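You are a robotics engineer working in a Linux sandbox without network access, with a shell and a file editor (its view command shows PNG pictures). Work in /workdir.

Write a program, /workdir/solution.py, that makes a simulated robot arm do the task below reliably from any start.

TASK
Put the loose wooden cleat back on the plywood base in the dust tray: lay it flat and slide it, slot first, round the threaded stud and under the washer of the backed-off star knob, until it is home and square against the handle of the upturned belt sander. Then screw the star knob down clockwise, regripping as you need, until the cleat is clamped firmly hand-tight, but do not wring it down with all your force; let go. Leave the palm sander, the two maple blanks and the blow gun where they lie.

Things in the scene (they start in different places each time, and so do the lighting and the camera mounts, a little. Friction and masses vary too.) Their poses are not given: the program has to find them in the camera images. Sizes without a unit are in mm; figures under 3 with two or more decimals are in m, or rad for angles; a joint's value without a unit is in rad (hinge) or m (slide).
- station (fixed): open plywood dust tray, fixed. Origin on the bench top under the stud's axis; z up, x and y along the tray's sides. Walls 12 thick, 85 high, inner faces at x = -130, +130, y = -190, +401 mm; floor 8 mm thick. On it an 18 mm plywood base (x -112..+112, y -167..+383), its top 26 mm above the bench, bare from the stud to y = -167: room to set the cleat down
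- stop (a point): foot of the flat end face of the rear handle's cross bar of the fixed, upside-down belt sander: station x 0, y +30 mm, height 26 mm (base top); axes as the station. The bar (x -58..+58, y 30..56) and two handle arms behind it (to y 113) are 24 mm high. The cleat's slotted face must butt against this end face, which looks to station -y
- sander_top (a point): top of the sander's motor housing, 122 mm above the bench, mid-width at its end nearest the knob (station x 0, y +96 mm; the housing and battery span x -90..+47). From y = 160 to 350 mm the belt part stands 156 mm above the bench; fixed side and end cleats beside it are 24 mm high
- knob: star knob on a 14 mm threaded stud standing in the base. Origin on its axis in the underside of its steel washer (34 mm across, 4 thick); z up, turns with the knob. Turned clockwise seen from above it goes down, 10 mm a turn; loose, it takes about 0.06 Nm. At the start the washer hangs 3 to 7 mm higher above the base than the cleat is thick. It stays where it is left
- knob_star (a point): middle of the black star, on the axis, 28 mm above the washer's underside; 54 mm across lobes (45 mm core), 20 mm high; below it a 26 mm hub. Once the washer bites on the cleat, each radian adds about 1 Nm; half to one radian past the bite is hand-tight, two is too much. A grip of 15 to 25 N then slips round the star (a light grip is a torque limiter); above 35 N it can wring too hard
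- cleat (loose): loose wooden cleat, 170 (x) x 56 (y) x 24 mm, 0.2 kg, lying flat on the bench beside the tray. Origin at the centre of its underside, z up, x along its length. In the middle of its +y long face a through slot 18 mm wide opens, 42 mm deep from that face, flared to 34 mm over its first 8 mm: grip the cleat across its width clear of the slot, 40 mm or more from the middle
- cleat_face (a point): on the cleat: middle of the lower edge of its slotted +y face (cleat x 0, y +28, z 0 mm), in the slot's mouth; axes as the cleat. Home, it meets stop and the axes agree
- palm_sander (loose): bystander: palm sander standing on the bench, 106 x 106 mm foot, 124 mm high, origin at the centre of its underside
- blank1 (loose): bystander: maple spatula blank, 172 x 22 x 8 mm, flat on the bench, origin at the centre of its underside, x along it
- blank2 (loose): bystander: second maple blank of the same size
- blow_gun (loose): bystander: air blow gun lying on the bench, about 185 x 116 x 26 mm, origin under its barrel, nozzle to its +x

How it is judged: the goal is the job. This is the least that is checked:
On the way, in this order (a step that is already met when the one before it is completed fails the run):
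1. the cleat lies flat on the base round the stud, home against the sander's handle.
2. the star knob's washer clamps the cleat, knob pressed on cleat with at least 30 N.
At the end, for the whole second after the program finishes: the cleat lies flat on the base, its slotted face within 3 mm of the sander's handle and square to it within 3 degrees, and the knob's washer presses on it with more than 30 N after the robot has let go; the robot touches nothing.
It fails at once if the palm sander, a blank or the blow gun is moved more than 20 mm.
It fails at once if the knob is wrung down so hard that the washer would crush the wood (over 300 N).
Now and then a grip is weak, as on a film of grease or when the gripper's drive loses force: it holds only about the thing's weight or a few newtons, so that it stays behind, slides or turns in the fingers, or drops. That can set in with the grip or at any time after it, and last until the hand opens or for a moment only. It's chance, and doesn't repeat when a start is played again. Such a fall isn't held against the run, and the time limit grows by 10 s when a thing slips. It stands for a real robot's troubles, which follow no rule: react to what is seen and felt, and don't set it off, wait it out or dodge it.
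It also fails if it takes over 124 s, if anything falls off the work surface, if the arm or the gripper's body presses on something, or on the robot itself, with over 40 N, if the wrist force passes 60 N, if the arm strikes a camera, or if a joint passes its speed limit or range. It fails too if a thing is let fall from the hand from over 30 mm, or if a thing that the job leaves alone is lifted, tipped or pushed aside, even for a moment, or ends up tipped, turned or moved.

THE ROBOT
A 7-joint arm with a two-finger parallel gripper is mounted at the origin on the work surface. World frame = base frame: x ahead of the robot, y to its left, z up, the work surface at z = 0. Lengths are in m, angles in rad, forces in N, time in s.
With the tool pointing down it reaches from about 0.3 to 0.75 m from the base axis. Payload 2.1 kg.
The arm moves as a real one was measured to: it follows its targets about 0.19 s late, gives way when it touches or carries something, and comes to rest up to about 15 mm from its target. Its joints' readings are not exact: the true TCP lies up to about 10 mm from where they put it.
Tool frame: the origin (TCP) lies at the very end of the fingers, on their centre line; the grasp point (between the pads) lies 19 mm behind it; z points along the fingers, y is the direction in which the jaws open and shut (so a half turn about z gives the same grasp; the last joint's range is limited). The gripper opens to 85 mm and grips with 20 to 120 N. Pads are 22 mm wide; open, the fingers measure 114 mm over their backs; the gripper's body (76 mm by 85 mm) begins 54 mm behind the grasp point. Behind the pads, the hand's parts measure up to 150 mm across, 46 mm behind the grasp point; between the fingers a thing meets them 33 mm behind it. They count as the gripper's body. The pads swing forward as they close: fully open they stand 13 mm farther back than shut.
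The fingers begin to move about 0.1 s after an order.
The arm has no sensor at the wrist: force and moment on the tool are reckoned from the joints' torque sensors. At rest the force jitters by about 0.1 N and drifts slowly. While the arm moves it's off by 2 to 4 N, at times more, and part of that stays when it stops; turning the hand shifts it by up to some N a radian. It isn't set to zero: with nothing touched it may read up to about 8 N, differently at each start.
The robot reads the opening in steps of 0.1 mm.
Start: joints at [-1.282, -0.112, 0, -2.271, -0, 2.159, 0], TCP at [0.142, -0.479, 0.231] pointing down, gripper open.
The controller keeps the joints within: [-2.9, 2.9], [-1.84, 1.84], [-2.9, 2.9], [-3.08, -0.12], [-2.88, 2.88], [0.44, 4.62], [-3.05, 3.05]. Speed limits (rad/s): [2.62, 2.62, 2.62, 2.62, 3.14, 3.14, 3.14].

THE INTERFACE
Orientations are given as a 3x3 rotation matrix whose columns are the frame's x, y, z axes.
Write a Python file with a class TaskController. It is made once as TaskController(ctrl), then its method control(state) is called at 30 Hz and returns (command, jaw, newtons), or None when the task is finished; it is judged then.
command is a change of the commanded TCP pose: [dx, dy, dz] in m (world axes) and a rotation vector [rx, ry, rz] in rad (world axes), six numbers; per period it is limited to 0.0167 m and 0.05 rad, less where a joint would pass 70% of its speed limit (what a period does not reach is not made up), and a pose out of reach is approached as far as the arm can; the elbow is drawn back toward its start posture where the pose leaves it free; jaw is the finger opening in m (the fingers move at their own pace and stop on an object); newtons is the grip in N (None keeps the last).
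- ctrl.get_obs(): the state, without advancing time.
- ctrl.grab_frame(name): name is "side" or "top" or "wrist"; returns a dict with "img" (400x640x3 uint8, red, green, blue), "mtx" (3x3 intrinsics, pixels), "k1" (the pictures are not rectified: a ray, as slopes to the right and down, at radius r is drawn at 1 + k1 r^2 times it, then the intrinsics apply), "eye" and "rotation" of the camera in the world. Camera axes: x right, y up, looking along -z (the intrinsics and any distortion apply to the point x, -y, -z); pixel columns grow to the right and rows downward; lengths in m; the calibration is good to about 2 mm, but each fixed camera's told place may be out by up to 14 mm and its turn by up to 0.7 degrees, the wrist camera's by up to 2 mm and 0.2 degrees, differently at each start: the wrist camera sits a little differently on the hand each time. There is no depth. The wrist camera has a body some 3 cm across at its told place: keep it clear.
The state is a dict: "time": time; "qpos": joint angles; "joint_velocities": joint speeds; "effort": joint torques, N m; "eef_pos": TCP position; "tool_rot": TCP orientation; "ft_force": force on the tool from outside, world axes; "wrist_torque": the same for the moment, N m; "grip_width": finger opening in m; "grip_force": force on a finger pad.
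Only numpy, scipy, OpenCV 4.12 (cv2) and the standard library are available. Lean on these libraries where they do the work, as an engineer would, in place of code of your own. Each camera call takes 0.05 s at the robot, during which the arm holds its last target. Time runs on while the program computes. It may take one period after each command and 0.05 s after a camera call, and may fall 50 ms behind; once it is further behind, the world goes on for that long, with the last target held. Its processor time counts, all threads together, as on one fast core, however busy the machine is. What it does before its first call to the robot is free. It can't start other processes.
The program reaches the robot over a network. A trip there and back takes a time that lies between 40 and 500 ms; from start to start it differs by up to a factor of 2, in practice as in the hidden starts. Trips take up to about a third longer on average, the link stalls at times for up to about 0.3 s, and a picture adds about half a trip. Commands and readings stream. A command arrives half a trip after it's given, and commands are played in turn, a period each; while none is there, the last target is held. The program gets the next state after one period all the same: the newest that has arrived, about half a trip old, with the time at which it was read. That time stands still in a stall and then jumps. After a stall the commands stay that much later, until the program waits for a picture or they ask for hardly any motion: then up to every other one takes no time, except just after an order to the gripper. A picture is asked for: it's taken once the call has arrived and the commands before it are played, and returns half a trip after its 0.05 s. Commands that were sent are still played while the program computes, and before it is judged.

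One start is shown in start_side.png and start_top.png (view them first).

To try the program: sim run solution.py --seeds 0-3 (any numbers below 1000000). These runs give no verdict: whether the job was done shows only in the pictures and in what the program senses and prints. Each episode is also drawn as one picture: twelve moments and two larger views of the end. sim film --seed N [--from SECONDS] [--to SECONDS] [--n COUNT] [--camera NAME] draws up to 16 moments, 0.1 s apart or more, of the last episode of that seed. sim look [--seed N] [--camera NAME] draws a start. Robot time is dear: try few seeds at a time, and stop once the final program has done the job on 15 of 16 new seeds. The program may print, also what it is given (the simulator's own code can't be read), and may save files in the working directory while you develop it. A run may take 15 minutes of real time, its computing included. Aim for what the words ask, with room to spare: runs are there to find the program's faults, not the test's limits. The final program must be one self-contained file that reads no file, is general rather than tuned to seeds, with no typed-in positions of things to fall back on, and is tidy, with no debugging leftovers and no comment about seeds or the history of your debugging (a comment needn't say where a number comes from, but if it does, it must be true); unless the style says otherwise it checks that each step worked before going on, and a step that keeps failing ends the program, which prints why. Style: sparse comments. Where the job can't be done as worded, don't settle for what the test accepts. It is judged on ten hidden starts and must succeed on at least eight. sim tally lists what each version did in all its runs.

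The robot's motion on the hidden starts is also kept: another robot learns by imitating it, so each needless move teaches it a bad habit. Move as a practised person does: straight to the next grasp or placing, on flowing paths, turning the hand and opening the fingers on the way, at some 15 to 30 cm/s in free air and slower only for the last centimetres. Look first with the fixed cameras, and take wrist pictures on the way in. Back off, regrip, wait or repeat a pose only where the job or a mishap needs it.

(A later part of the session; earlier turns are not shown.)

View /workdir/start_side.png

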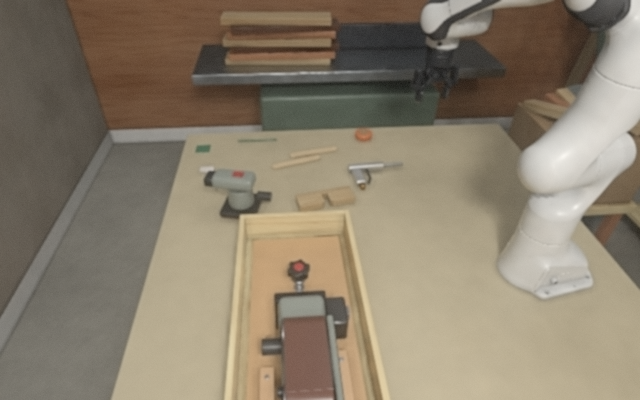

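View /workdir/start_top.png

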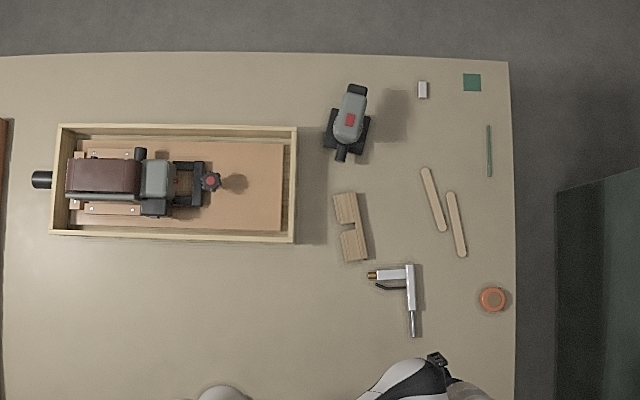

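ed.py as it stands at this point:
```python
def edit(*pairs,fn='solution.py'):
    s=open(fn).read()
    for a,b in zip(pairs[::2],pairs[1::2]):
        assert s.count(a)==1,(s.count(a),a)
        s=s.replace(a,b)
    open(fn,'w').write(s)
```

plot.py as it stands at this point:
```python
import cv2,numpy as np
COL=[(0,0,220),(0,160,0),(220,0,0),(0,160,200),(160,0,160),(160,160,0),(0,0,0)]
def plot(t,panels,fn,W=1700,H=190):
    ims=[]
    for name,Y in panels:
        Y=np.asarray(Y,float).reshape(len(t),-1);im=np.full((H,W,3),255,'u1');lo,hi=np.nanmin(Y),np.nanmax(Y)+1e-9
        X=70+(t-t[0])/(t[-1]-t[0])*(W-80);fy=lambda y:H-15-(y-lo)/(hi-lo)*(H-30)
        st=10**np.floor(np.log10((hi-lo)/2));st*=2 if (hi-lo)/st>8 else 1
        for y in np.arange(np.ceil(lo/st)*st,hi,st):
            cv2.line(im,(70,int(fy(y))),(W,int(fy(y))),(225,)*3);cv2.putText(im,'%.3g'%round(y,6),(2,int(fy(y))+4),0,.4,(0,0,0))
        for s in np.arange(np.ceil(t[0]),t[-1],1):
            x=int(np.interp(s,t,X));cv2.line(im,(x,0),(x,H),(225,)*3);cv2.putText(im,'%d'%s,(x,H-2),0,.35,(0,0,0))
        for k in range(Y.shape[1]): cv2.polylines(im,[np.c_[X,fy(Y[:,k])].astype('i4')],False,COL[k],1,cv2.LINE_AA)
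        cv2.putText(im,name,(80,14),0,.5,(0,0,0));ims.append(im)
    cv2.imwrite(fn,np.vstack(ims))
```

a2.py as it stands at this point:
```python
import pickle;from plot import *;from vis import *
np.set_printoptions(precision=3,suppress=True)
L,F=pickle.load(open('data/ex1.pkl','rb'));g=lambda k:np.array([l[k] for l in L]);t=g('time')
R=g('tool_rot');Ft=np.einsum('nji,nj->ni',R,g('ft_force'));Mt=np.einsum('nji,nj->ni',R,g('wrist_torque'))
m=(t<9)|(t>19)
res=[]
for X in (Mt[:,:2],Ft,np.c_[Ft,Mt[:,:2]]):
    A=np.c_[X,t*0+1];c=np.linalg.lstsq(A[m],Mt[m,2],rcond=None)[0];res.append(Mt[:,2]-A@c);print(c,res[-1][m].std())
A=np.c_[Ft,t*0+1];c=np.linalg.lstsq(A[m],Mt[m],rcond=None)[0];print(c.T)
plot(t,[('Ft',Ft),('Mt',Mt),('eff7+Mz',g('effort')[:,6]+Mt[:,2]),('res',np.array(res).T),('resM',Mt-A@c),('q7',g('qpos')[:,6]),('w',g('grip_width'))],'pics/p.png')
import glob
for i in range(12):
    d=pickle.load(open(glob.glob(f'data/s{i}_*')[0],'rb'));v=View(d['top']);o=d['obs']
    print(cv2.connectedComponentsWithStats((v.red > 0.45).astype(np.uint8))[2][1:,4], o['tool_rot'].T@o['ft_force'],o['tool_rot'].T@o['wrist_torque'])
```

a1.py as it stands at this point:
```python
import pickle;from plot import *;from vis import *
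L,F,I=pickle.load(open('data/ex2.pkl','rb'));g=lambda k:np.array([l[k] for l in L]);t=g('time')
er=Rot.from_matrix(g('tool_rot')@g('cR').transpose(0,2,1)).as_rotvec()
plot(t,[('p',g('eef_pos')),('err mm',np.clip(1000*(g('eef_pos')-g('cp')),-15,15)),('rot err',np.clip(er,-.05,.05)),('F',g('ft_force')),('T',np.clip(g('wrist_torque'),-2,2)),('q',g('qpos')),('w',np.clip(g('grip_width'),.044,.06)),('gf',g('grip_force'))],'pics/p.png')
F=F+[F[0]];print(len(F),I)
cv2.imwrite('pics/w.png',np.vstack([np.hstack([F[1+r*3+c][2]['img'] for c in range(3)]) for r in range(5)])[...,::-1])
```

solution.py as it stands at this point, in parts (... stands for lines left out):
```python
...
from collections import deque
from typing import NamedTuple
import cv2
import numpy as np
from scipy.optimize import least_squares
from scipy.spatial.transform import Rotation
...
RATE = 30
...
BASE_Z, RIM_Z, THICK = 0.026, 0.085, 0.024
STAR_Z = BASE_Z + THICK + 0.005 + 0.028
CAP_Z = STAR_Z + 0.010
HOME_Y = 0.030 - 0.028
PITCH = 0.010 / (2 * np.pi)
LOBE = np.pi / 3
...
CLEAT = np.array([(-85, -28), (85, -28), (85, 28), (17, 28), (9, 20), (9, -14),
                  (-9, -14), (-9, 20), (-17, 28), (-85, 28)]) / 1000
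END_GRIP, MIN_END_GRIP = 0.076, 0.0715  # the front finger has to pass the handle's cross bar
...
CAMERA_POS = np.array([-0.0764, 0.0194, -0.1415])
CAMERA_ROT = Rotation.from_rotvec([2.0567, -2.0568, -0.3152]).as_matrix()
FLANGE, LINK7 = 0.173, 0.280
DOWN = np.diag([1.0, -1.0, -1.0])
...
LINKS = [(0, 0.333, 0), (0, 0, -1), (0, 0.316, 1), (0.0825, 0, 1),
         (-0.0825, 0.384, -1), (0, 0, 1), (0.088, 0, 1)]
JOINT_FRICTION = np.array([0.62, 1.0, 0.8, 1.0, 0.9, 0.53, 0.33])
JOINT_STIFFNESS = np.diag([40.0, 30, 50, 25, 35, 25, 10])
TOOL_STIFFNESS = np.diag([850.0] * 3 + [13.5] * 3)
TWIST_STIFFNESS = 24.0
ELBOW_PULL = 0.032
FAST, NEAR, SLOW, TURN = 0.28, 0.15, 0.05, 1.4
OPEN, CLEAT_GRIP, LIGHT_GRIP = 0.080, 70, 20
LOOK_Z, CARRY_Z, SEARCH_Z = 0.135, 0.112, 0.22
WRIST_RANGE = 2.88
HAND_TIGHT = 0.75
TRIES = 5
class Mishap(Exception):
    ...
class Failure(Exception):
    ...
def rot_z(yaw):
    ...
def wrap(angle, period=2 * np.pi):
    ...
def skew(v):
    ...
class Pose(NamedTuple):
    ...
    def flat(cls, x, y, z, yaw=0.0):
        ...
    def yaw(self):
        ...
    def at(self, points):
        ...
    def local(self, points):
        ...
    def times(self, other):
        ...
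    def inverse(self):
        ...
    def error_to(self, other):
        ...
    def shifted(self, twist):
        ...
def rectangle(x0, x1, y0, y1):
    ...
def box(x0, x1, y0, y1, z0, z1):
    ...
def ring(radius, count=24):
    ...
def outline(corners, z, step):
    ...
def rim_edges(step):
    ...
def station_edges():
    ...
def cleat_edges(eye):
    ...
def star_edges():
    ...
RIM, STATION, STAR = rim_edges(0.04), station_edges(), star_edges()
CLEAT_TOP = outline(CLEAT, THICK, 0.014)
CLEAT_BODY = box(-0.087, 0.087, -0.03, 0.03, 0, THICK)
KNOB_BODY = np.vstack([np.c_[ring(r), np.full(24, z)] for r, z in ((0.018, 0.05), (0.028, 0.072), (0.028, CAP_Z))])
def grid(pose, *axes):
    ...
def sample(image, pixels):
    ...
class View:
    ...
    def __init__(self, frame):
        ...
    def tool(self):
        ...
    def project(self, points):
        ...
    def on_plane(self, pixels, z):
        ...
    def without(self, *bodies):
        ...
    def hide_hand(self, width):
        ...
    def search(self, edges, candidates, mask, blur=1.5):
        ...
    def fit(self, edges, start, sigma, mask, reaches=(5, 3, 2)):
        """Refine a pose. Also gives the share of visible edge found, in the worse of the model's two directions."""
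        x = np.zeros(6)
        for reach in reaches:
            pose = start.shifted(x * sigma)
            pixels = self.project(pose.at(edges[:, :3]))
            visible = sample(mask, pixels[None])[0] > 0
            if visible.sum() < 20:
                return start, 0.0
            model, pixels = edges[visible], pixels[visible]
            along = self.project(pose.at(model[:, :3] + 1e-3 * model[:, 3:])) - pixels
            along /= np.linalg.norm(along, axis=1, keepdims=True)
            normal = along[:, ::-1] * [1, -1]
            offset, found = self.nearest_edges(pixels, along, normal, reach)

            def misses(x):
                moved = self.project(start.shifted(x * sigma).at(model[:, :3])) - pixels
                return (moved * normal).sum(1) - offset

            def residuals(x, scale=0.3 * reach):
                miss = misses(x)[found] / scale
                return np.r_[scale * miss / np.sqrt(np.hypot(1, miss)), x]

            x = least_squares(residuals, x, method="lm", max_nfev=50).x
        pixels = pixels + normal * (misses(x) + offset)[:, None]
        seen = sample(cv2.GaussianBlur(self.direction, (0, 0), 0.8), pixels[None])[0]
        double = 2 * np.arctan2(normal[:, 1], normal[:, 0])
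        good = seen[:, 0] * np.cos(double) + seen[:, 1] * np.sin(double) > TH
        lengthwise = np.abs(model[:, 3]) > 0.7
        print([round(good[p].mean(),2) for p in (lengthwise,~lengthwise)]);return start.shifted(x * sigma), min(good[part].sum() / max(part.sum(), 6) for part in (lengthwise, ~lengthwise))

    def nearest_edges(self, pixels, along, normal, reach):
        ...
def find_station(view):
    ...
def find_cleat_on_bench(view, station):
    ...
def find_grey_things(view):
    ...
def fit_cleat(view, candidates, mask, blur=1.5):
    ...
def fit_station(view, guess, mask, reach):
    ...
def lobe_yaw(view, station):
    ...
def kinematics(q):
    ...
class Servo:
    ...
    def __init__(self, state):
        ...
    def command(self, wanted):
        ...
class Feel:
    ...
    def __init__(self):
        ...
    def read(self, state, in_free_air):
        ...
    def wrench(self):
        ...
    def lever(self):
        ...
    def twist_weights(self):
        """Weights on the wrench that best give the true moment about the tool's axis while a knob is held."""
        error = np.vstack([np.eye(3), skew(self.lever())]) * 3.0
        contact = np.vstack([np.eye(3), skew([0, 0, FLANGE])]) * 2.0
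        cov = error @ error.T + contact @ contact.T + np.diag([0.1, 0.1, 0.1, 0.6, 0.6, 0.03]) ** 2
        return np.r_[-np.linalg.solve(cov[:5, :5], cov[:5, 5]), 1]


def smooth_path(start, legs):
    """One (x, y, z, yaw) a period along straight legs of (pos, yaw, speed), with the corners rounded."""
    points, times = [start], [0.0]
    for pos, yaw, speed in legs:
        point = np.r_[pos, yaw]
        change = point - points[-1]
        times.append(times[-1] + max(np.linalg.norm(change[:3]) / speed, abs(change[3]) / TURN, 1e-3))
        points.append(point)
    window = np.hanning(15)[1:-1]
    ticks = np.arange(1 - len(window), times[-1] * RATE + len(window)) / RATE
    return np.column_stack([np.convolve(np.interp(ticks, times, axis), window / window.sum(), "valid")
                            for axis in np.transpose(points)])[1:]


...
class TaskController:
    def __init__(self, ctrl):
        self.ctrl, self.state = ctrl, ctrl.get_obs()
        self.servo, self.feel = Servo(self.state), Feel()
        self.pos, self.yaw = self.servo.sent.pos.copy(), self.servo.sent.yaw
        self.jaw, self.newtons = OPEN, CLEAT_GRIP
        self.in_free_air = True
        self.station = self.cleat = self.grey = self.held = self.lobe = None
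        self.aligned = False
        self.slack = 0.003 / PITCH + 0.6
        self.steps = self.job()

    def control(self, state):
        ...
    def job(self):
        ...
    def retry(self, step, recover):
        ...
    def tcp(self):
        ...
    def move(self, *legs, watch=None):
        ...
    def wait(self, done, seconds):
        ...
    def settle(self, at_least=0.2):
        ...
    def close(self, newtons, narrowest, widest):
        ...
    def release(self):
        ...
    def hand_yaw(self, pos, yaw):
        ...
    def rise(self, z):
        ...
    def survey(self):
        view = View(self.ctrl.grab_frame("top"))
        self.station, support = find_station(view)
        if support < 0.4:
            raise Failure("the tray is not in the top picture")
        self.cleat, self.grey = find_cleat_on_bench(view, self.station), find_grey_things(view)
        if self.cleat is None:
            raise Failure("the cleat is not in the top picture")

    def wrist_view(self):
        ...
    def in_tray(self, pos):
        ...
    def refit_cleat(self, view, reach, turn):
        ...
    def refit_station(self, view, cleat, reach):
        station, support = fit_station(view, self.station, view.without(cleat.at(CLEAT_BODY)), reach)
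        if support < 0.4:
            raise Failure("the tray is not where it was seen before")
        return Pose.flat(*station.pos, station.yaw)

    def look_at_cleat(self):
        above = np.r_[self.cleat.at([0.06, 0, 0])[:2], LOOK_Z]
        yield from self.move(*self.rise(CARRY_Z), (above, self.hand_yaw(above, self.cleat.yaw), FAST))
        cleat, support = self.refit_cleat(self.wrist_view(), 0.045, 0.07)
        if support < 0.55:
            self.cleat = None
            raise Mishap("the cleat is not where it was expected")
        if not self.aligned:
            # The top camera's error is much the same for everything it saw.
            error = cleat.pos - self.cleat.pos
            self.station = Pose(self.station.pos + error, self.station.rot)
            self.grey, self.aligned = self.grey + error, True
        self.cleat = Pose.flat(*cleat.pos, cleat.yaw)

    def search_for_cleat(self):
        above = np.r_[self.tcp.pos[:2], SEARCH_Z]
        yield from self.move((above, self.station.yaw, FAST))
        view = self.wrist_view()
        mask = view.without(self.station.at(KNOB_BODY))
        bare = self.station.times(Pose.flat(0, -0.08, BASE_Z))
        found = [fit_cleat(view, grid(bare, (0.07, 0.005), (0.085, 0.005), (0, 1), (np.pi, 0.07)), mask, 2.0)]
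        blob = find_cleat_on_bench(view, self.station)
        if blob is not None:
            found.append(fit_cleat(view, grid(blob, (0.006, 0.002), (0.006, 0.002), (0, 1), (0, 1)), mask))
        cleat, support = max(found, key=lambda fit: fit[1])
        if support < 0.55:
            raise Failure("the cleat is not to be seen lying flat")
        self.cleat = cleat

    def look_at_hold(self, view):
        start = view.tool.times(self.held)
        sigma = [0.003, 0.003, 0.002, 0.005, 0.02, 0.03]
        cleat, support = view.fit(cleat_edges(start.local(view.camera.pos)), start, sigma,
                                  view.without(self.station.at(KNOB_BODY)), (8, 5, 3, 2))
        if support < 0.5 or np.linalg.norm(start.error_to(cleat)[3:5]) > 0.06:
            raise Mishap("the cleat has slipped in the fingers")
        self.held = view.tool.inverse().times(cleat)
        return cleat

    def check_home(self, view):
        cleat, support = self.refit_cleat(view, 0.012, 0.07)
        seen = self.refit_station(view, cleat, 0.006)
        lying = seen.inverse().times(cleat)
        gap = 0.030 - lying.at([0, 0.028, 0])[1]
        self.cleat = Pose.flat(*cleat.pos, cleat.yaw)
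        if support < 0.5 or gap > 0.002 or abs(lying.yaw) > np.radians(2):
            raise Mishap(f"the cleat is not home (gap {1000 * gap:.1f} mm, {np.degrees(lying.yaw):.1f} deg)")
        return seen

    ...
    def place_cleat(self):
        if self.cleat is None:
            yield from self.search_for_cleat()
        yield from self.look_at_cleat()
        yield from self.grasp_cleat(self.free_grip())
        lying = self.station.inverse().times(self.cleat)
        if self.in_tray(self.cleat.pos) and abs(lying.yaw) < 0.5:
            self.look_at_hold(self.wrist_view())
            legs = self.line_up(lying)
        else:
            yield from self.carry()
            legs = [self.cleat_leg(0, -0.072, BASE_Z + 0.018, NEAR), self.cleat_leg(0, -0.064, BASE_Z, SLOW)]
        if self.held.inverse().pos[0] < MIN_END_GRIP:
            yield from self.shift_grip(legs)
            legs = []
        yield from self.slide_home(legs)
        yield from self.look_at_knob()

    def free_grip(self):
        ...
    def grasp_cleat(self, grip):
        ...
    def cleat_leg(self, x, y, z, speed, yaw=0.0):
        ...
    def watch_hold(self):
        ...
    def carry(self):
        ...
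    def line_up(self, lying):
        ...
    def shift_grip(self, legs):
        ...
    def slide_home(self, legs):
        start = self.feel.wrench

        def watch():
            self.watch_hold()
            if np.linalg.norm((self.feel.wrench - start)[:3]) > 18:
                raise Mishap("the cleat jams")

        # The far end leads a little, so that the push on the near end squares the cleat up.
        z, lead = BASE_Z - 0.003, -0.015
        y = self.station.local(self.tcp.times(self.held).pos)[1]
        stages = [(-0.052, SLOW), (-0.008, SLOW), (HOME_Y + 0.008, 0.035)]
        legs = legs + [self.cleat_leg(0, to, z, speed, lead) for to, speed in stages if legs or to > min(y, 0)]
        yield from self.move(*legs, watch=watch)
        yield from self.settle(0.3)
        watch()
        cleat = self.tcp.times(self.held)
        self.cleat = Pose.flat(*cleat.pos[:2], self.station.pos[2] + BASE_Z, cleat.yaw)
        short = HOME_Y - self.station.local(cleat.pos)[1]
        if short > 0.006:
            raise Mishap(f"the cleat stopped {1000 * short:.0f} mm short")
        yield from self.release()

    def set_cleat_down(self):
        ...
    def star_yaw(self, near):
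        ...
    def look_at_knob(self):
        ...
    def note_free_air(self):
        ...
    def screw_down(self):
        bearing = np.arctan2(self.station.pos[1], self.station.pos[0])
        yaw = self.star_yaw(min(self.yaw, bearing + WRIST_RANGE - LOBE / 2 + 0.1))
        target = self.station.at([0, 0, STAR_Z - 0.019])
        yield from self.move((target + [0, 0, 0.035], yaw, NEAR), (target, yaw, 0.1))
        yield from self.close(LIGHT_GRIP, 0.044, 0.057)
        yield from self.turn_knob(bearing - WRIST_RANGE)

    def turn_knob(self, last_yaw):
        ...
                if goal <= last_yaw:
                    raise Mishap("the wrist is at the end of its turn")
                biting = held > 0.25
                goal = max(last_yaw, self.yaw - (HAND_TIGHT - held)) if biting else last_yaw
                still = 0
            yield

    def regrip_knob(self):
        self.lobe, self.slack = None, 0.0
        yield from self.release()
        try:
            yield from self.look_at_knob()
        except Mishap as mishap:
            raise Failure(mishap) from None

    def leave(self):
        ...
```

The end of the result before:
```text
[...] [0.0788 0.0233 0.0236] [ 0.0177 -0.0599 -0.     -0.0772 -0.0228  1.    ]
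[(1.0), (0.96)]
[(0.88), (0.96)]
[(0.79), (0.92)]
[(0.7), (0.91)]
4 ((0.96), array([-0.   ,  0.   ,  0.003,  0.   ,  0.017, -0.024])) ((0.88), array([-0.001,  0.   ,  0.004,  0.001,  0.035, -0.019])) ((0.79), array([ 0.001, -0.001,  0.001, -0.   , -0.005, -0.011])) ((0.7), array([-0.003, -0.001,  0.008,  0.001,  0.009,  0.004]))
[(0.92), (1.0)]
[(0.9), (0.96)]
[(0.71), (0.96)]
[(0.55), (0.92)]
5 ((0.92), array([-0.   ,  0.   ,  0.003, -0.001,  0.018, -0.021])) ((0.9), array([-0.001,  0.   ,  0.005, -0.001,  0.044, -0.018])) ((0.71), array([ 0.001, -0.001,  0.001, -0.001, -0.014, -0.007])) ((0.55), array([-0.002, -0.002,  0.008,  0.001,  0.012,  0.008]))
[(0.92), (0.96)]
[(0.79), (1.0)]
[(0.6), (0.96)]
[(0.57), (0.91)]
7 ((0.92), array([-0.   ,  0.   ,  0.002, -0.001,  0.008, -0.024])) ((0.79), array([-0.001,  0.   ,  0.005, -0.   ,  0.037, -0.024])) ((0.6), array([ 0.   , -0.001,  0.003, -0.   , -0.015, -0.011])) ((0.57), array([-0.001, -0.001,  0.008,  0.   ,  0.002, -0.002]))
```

```bash
cd /workdir; python3 - <<'E'
from ed import edit
edit('\nTH=0.2','','> TH','> 0.2','print([round(good[p].mean(),2) for p in (lengthwise,~lengthwise)]);','',
'''        if support < 0.4:
            raise Failure("the tray is not in''','''        if support < SEEN:
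            raise Failure("the tray is not in''',
'''        if support < 0.4:
            raise Failure("the tray is not where''','''        if support < SEEN:
            raise Failure("the tray is not where''',
'''support < 0.55:
            self.cleat''','''support < SEEN:
            self.cleat''',
'''support < 0.55:
            raise''','''support < SEEN:
            raise''','support < 0.5 or np','support < SEEN or np','support < 0.5 or gap','support < SEEN or gap',
'TRIES = 5','SEEN = 0.62  # share of a model\'s edges that a picture has to bear out\nTRIES = 5')
E
cat > wrap.txt <<'E'

import pickle, os, time as _time, traceback
_Base=TaskController
_fit=View.fit
_fits=[]
def _logfit(self,edges,start,*a,**k):
    p,q=_fit(self,edges,start,*a,**k);_fits.append((self.idx,edges,p.pos,p.rot,q));return p,q
View.fit=_logfit
_vinit=View.__init__
def _vi(self,f): _vinit(self,f);self.idx=f.get('idx')
View.__init__=_vi
class _Ctrl:
    def __init__(s,c,o): s.c,s.o=c,o
    def get_obs(s): return s.c.get_obs()
    def grab_frame(s,n):
        f=dict(s.c.grab_frame(n));f['idx']=len(s.o.frames);s.o.frames.append((n,len(s.o.log),f));return f
class TaskController(_Base):
    def __init__(s,c):
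        s.log=[];s.frames=[];super().__init__(_Ctrl(c,s))
    def control(s,st):
        try: out=super().control(st)
        except Exception: traceback.print_exc();print(traceback.format_exc());out=None
        g=s.steps;names=[]
        while g is not None and hasattr(g,'gi_code'): names.append(g.gi_code.co_name);g=g.gi_yieldfrom
        if out is not None: out=s.fault(out,names,st)
        s.log.append(dict(st,p=s.pos.copy(),yaw=s.yaw,cp=s.servo.sent.pos,cR=s.servo.sent.rot,names=names,free=s.in_free_air,jaw=s.jaw))
        if out is None:
            k=len(os.listdir('/workdir/logs'))
            pickle.dump((s.log,s.frames,_fits,tuple(s.station)),open('/workdir/logs/%d.pkl'%k,'wb'));print('log',k,'support',[round(float(f[-1]),2) for f in _fits])
        return out
    def check_home(s,view):
        seen=super().check_home(view);l=seen.inverse().times(s.cleat);print('  home gap %.1f mm yaw %.2f deg x %.1f'%(1000*(.03-l.at([0,.028,0])[1]),np.degrees(l.yaw),1000*l.pos[0]));return seen
    def fault(s,out,names,st): return out
E
cat > show.py <<'E'
import sys,pickle;from plot import *;from solution import *
np.set_printoptions(precision=3,suppress=True,linewidth=170)
def load(k):
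    L,F,fits,S=pickle.load(open(f'logs/{k}.pkl','rb'));return L,F,fits,Pose(*S)
if __name__=='__main__':
    L,F,fits,S=load(sys.argv[1]);g=lambda k:np.array([l[k] for l in L]);t=g('time');R=g('tool_rot')
    f=Feel()
    for l in L: f.read(l,l['free'])
    W=np.c_[np.einsum('nji,nj->ni',R,g('ft_force')),np.einsum('nji,nj->ni',R,g('wrist_torque'))];r=f.lever();print('lever',r)
    last=None
    for l in L:
        if l['names'][2:]!=last: last=l['names'][2:];print('%.1f'%l['time'],'/'.join(last),end='; ')
    P=S.local(g('eef_pos'));C=S.local(g('p'))
    er=Rotation.from_matrix(R@np.array([(rot_z(y)@DOWN).T for y in g('yaw')])).as_rotvec()
    plot(t,[('p',P.clip(-.1,.15)),('err',(1000*(P-C)).clip(-10,10)),('rot',er.clip(-.04,.04)),('F',(g('ft_force')@S.rot).clip(-20,20)),('resM',(W[:,3:]-np.cross(r,W[:,:3])).clip(-.8,.8)),('twist',np.c_[-W@f.twist_weights(),-W[:,5]].clip(-1,2)),('q7',g('qpos')[:,6]),('w',g('grip_width').clip(.044,.06)),('gf',g('grip_force'))],'pics/p.png',H=165)
    ims=[]
    for i,(n,k,fr) in enumerate(F):
        v=View(fr);im=fr['img'][...,::-1].copy()
        for j,e,p,Rr,q in fits:
            if j==i:
                for u in v.project(Pose(p,Rr).at(e[:,:3])): cv2.circle(im,tuple(np.round(u).astype(int).tolist()),0,(0,255,0),-1)
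        cv2.putText(im,'%.1f '%t[min(k,len(t)-1)]+str([round(float(x[-1]),2) for x in fits if x[0]==i]),(5,18),0,.6,(255,255,255),2);ims.append(im)
    while len(ims)%3: ims.append(ims[0]*0)
    cv2.imwrite('pics/w.png',np.vstack([np.hstack(ims[i:i+3]) for i in range(0,len(ims),3)]))
E
mkdir -p logs; cat solution.py wrap.txt > dev.py; sim run dev.py --seeds 0-1; python3 show.py 0
```

View /workdir/pics/p.png

View /workdir/pics/w.png

```text
seed 0: ran (18.5 s, 0.18 s of it while the program computed)
  peaks (forces smoothed over 0.04 s; joint_speed as a share of its limit): {'wrist_N': 9.92, 'joint_speed': 0.43}
  printed:
      home gap 1.7 mm yaw -1.51 deg x 1.0
    Knob turned 0.00 rad, to 0.53 Nm
      home gap 1.0 mm yaw -1.07 deg x 1.2
    Done: the cleat is home and clamped
    log 0 support [1.0, 0.97, 0.71, 0.79, 0.94, 1.0, 0.91, 1.0]
seed 1: ran (25.56 s, 0.14 s of it while the program computed)
  peaks (forces smoothed over 0.04 s; joint_speed as a share of its limit): {'wrist_N': 9.24, 'joint_speed': 0.45}
  printed:
      home gap 0.0 mm yaw -0.52 deg x 1.5
    Knob turned 3.64 rad, to 0.92 Nm
      home gap -1.2 mm yaw -0.71 deg x 1.7
    Done: the cleat is home and clamped
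    log 1 support [0.96, 1.0, 1.0, 0.93, 0.93, 0.84, 0.88, 0.91]
seed 0 drawn, picture: /workdir/pics/film_16_0.png
seed 1 drawn, picture: /workdir/pics/film_16_1.png
2 run
lever [ 0.012 -0.049  0.177]
0.0 place_cleat/look_at_cleat/move; 2.6 place_cleat/grasp_cleat/move; 4.5 place_cleat/grasp_cleat/close/wait; 5.0 place_cleat/carry/move; 6.8 place_cleat/carry; 7.3 place_cleat/slide_home/move; 10.1 place_cleat/slide_home/settle/wait; 10.4 place_cleat/slide_home/release/wait; 10.9 place_cleat/look_at_knob/move; 13.1 screw_down/move; 14.4 screw_down/close/wait; 15.0 screw_down/turn_knob; 15.5 release/wait; 16.0 move; 16.6 ;
```

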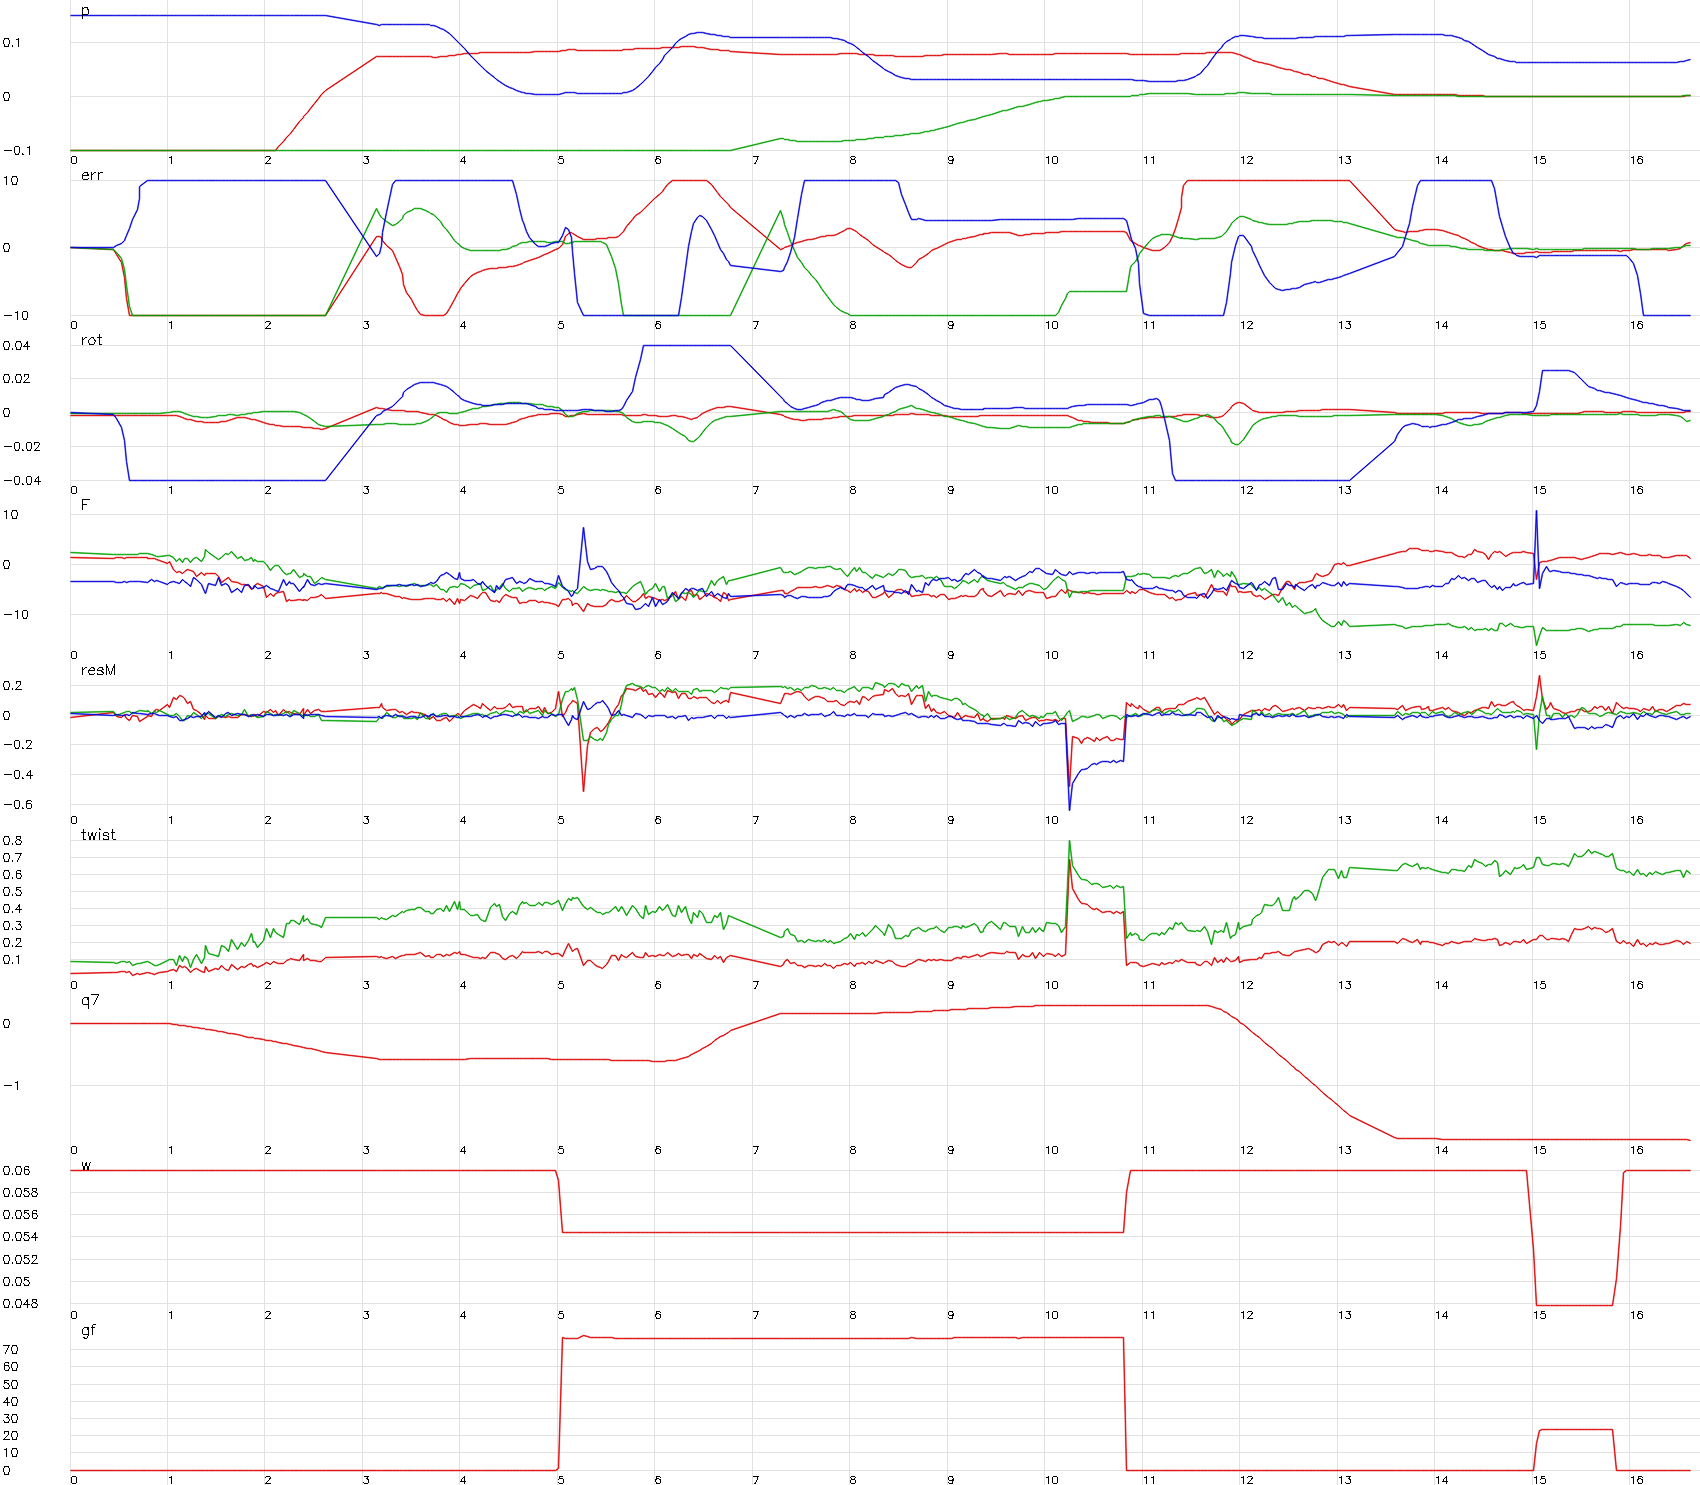

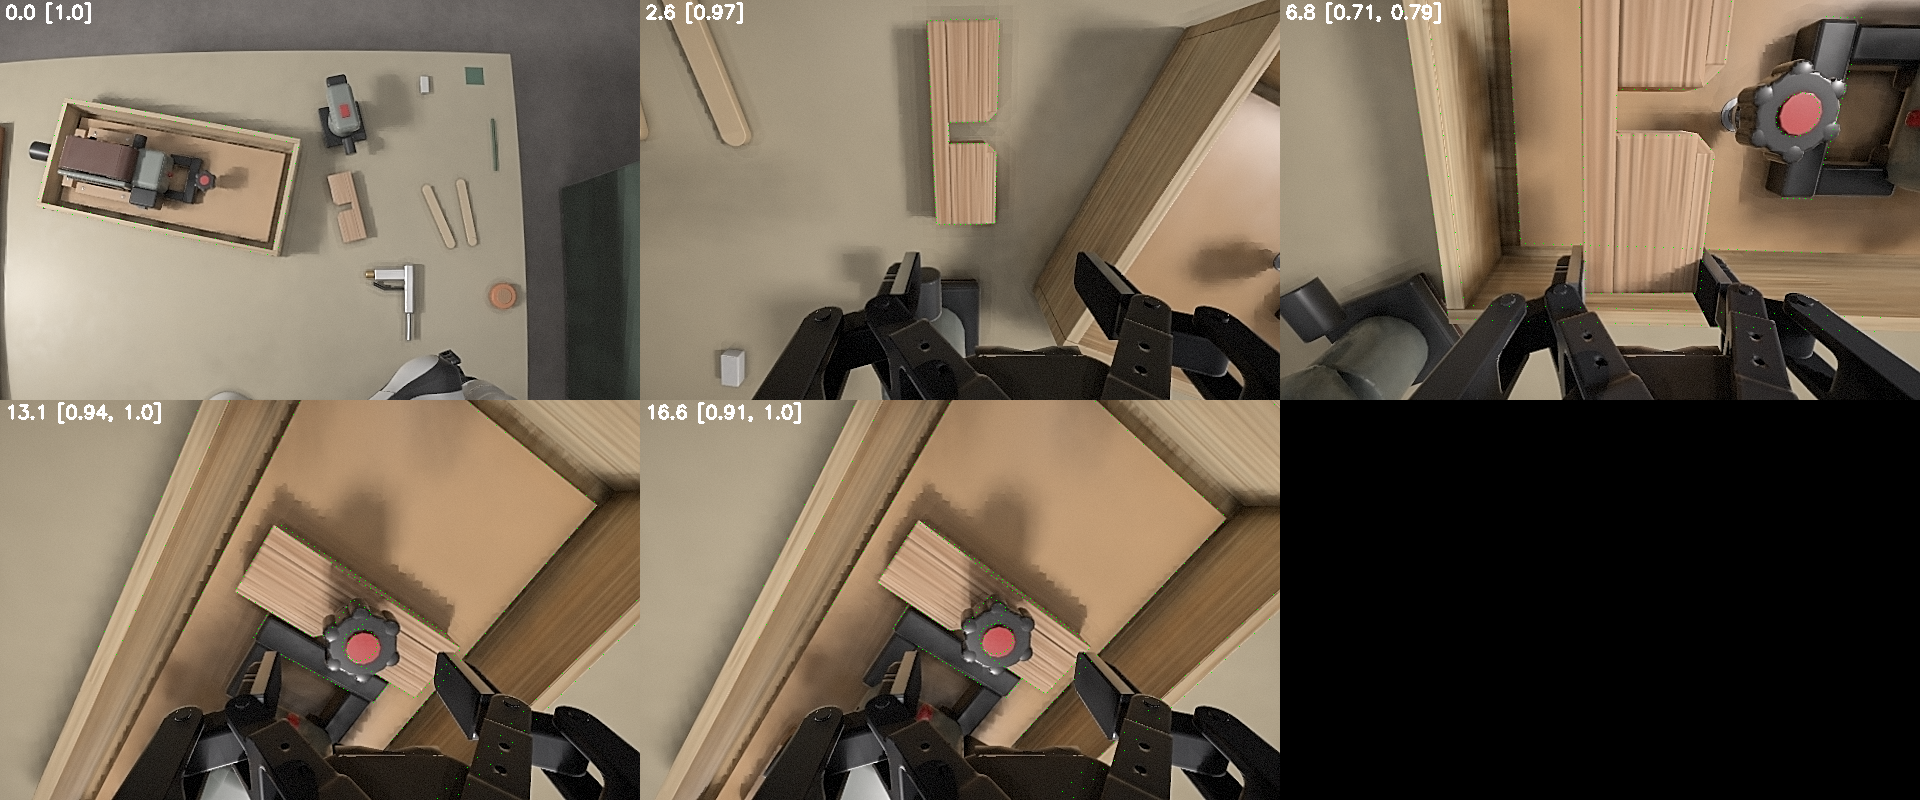

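```bash
cd /workdir; python3 show.py 1
```

View /workdir/pics/p.png

```text
lever [0.075 0.023 0.026]
0.0 place_cleat/look_at_cleat/move; 2.4 place_cleat/grasp_cleat/move; 4.3 place_cleat/grasp_cleat/close/wait; 4.9 place_cleat/carry/move; 7.2 place_cleat/carry; 7.8 place_cleat/slide_home/move; 10.6 place_cleat/slide_home/settle/wait; 10.9 place_cleat/slide_home/release/wait; 11.4 place_cleat/look_at_knob/move; 13.7 screw_down/move; 15.1 screw_down/close/wait; 15.7 screw_down/turn_knob; 22.4 release/wait; 23.0 move; 23.7 ;
```

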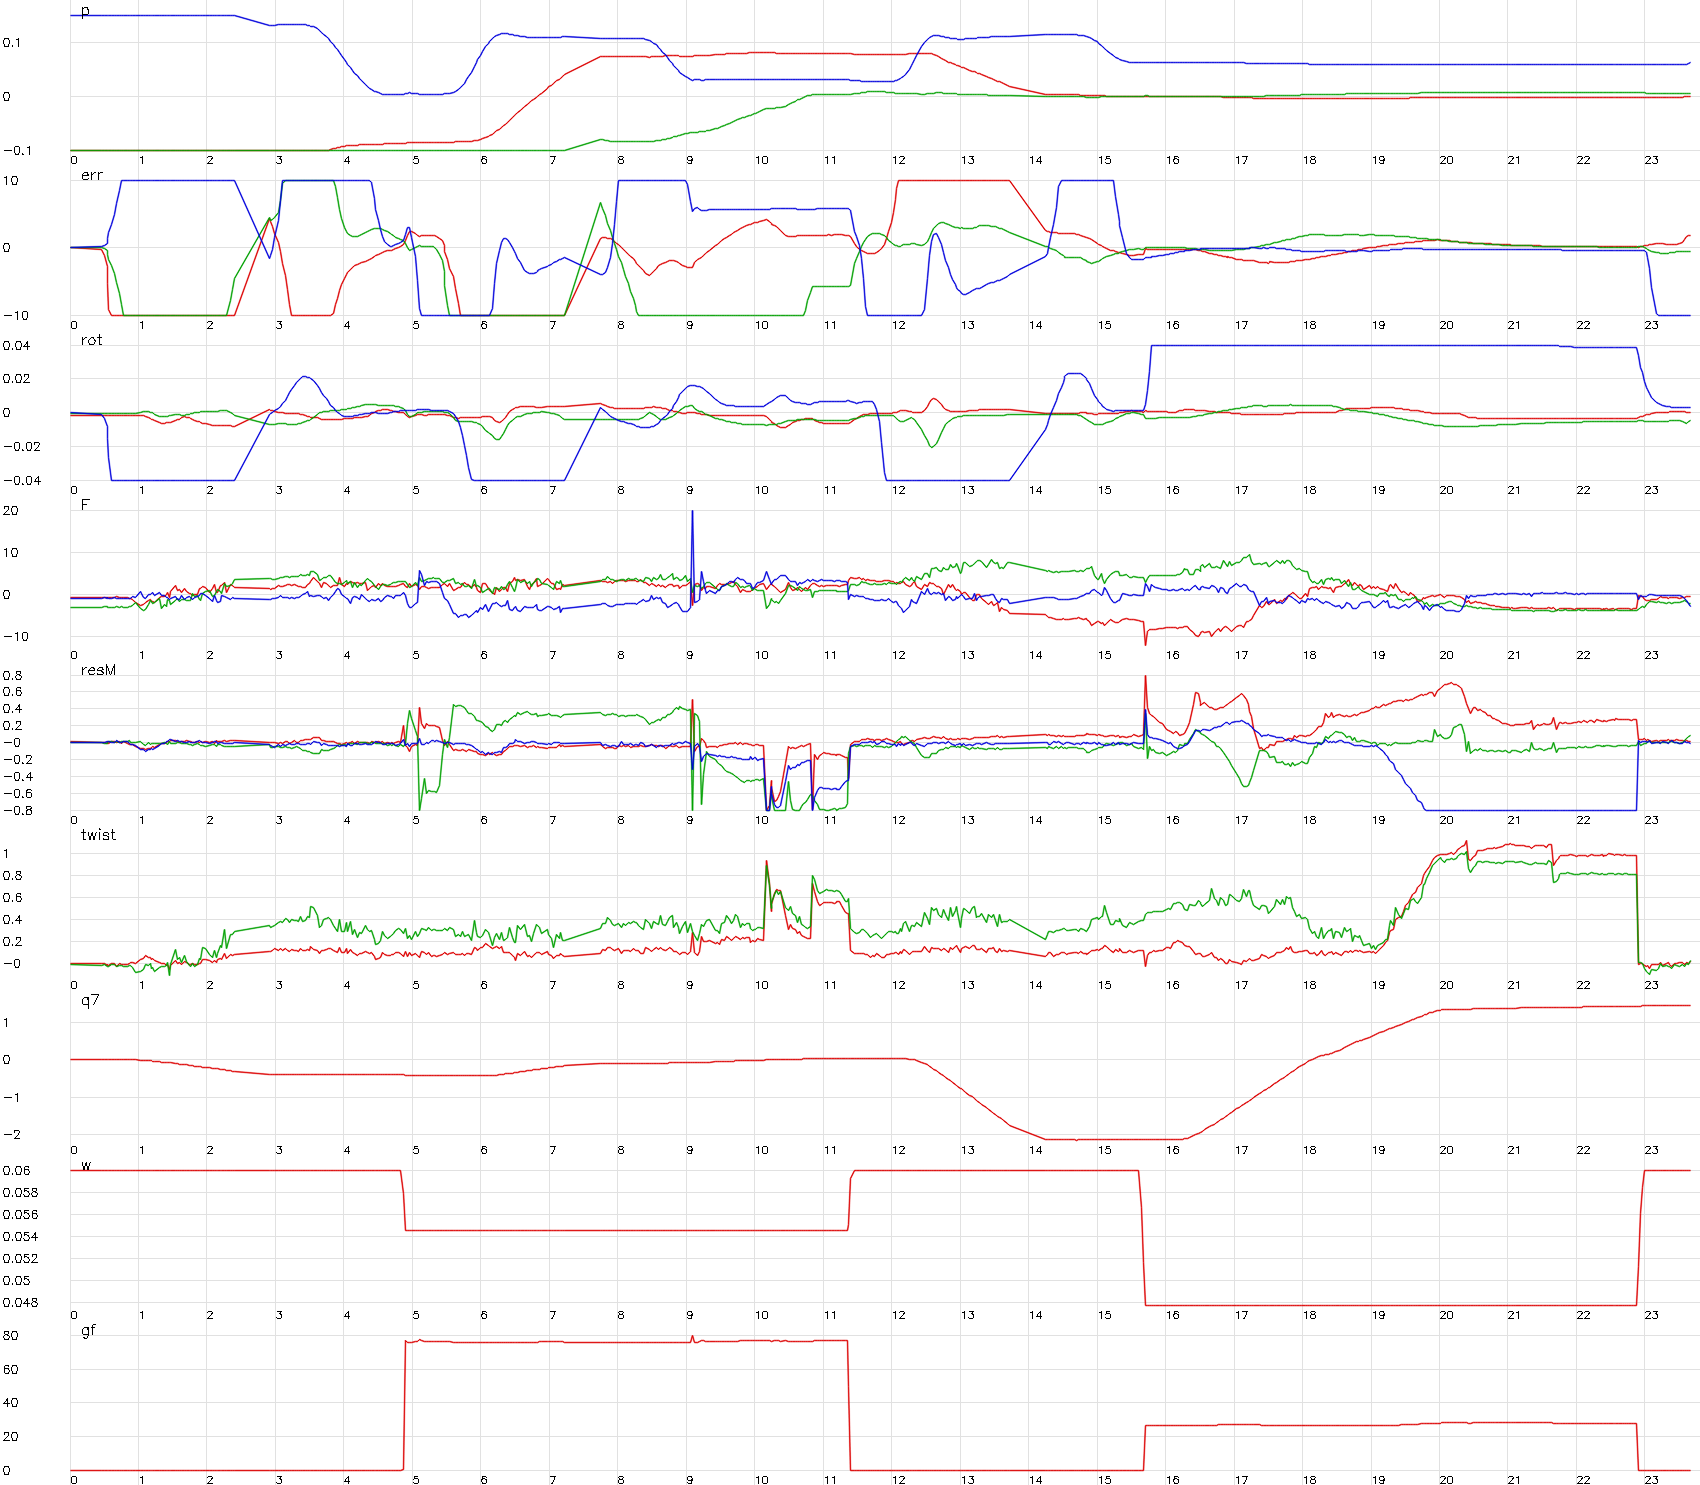

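```bash
cd /workdir; python3 - <<'E'
from ed import edit
s=open('solution.py').read()
a=s.index('        yield from self.turn_knob(');b=s.index('    def regrip_knob')
s=s[:a]+'''        self.stroke = Stroke(self.state, self.feel.twist_weights(), self.yaw, self.pos[2])
        last_yaw = bearing - WRIST_RANGE
        goal = last_yaw
        for _ in range(TRIES):
            yield from self.turn_knob(goal)
            torque = yield from self.resting_torque()
            if torque > 0.55:
                print(f"Knob turned {self.stroke.angles[-1]:.2f} rad, to {torque:.2f} Nm")
                return
            if self.yaw <= last_yaw:
                raise Mishap("the wrist is at the end of its turn")
            goal = max(last_yaw, self.yaw - (HAND_TIGHT - torque)) if torque > 0.3 else last_yaw
            self.stroke.forget()
        raise Mishap("the knob does not get tight")

    def turn_knob(self, goal):
        """Turn clockwise to a goal, or only until the washer's bite will have made the knob hand-tight."""
        stroke, speed = self.stroke, 0.0
        while self.yaw > goal:
            torque = stroke.torque()
            if torque > 0.3:
                goal = max(goal, min(self.yaw, stroke.hand - (HAND_TIGHT - 0.1 - torque)))
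            # The order never runs far ahead of the hand, however late the readings are.
            room = self.yaw - min(stroke.hand - 0.5, stroke.first_yaw - self.slack)
            speed = max(0.0, min(1.3, speed + 0.12, 6 * room, np.sqrt(12 * (self.yaw - goal))))
            self.yaw = max(self.yaw - speed / RATE, goal)
            give = 0.04 * (self.tcp.pos - self.pos)[:2]
            self.pos = np.r_[self.pos[:2] + give, stroke.first_z + PITCH * (self.yaw - stroke.first_yaw)]
            yield
            stroke.read(self.state, self.feel.wrench)

    def resting_torque(self):
        """At rest the wrist's spring gives the torque, free of the sensors' drift."""
        stroke, quiet = self.stroke, 0
        for tick in range(3 * RATE):
            before = self.state["time"]
            yield
            stroke.read(self.state, self.feel.wrench)
            if self.state["time"] > before:
                quiet = quiet + 1 if np.ptp(stroke.angles[-3:]) < 0.002 else 0
            torque = TWIST_STIFFNESS * (stroke.hand - self.yaw)
            agreed = abs(torque - stroke.torque()) < 0.3 and tick > 0.4 * RATE
            if quiet >= (2 if agreed else RATE):
                return torque
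        raise Mishap("the hand does not come to rest on the knob")

'''+s[b:]
s=s.replace('''def smooth_path(''','''class Stroke:
    """What is felt during one clockwise turn of the knob."""

    def __init__(self, state, weights, yaw, z):
        self.weights, self.first_yaw, self.first_z = weights, yaw, z
        self.hand, self.width = yaw, state["grip_width"]
        self.angles, self.moments = [], []

    def read(self, state, wrench):
        if state["grip_force"] < 6 or state["grip_width"] > self.width + 0.002:
            raise Mishap("the fingers slip round the star")
        self.width = min(self.width, state["grip_width"])
        self.hand += wrap(Pose(None, np.array(state["tool_rot"])).yaw - self.hand)
        self.angles.append(self.first_yaw - self.hand)
        self.moments.append(-self.weights @ wrench)

    def forget(self):
        del self.angles[:-1], self.moments[:-1]

    def torque(self):
        """How far the moment has risen since about a radian ago; the sensors drift too much to look farther back."""
        if not self.angles:
            return 0.0
        angles = np.array(self.angles)
        newest = max(1, np.count_nonzero(angles < angles[-1] - 0.7))
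        oldest = min(newest - 1, np.count_nonzero(angles < angles[-1] - 1.3))
        return self.moments[-1] - np.median(self.moments[oldest:newest])


def smooth_path(''')
open('solution.py','w').write(s)
edit('self.held = self.lobe = None','self.held = self.lobe = self.stroke = None',
'''        # The far end leads a little, so that the push on the near end squares the cleat up.
        z, lead = BASE_Z - 0.003, -0.015
''','''        z = BASE_Z - 0.002
''','(0, to, z, speed, lead)','(0, to, z, speed)','HOME_Y + 0.008','HOME_Y + 0.010',
'self.cleat_leg(0, -0.072, BASE_Z + 0.018, NEAR), self.cleat_leg(0, -0.064, BASE_Z, SLOW)','self.cleat_leg(0, -0.072, BASE_Z + 0.02, NEAR), self.cleat_leg(0, -0.062, BASE_Z, 0.04)',
'0.003 / PITCH + 0.6','0.003 / PITCH + 0.55')
E
cat solution.py wrap.txt > dev.py; sim run dev.py --seeds 2-7 | grep -v drawn
```

```text
seed 2: ran (27.04 s, 0.11 s of it while the program computed)
  peaks (forces smoothed over 0.04 s; joint_speed as a share of its limit): {'wrist_N': 8.15, 'joint_speed': 0.44}
  printed:
      home gap -0.5 mm yaw 0.10 deg x 1.8
    Knob turned 4.27 rad, to 1.12 Nm
      home gap 1.9 mm yaw -0.08 deg x 1.0
    Done: the cleat is home and clamped
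    log 5 support [1.0, 0.97, 1.0, 0.89, 0.91, 0.98, 0.72, 0.9]
seed 3: ran (23.25 s, 0.07 s of it while the program computed)
  peaks (forces smoothed over 0.04 s; joint_speed as a share of its limit): {'wrist_N': 9.1, 'joint_speed': 0.45}
  printed:
      home gap -0.2 mm yaw 0.14 deg x -1.6
    Knob turned 3.11 rad, to 1.07 Nm
      home gap -0.2 mm yaw -0.02 deg x -1.9
    Done: the cleat is home and clamped
    log 3 support [0.83, 0.97, 0.96, 0.81, 0.96, 0.95, 1.0, 0.98]
seed 4: ran (22.22 s)
  peaks (forces smoothed over 0.04 s; joint_speed as a share of its limit): {'wrist_N': 9.31, 'joint_speed': 0.43}
  printed:
      home gap -0.6 mm yaw 0.30 deg x 1.4
    Knob turned 2.86 rad, to 1.19 Nm
      home gap 0.1 mm yaw 0.25 deg x 0.9
    Done: the cleat is home and clamped
    log 2 support [1.0, 0.97, 0.95, 0.95, 0.89, 1.0, 0.91, 0.99]
seed 5: ran (27.33 s, 0.2 s of it while the program computed)
  peaks (forces smoothed over 0.04 s; joint_speed as a share of its limit): {'wrist_N': 8.0, 'joint_speed': 0.44}
  printed:
      home gap -0.1 mm yaw 0.25 deg x -0.4
    Knob turned 4.93 rad, to 1.25 Nm
      home gap -1.5 mm yaw -0.04 deg x -1.0
    Done: the cleat is home and clamped
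    log 4 support [1.0, 1.0, 0.83, 0.86, 0.88, 0.99, 0.79, 0.97]
seed 6: ran (30.77 s)
  peaks (forces smoothed over 0.04 s; joint_speed as a share of its limit): {'wrist_N': 9.17, 'joint_speed': 0.44}
  printed:
      home gap -0.7 mm yaw 0.23 deg x 1.2
    Knob turned 3.34 rad, to 0.91 Nm
      home gap -0.1 mm yaw 0.06 deg x 0.8
    Done: the cleat is home and clamped
    log 7 support [1.0, 1.0, 0.84, 0.94, 0.95, 1.0, 0.99, 1.0, 1.0]
seed 7: ran (23.27 s, 0.07 s of it while the program computed)
  peaks (forces smoothed over 0.04 s; joint_speed as a share of its limit): {'wrist_N': 9.38, 'joint_speed': 0.44}
  printed:
      home gap -0.0 mm yaw 0.58 deg x 0.9
    Knob turned 3.02 rad, to 1.11 Nm
      home gap 0.2 mm yaw 0.02 deg x 0.9
    Done: the cleat is home and clamped
    log 6 support [1.0, 0.97, 1.0, 0.94, 0.87, 1.0, 0.86, 0.98]
6 run
```

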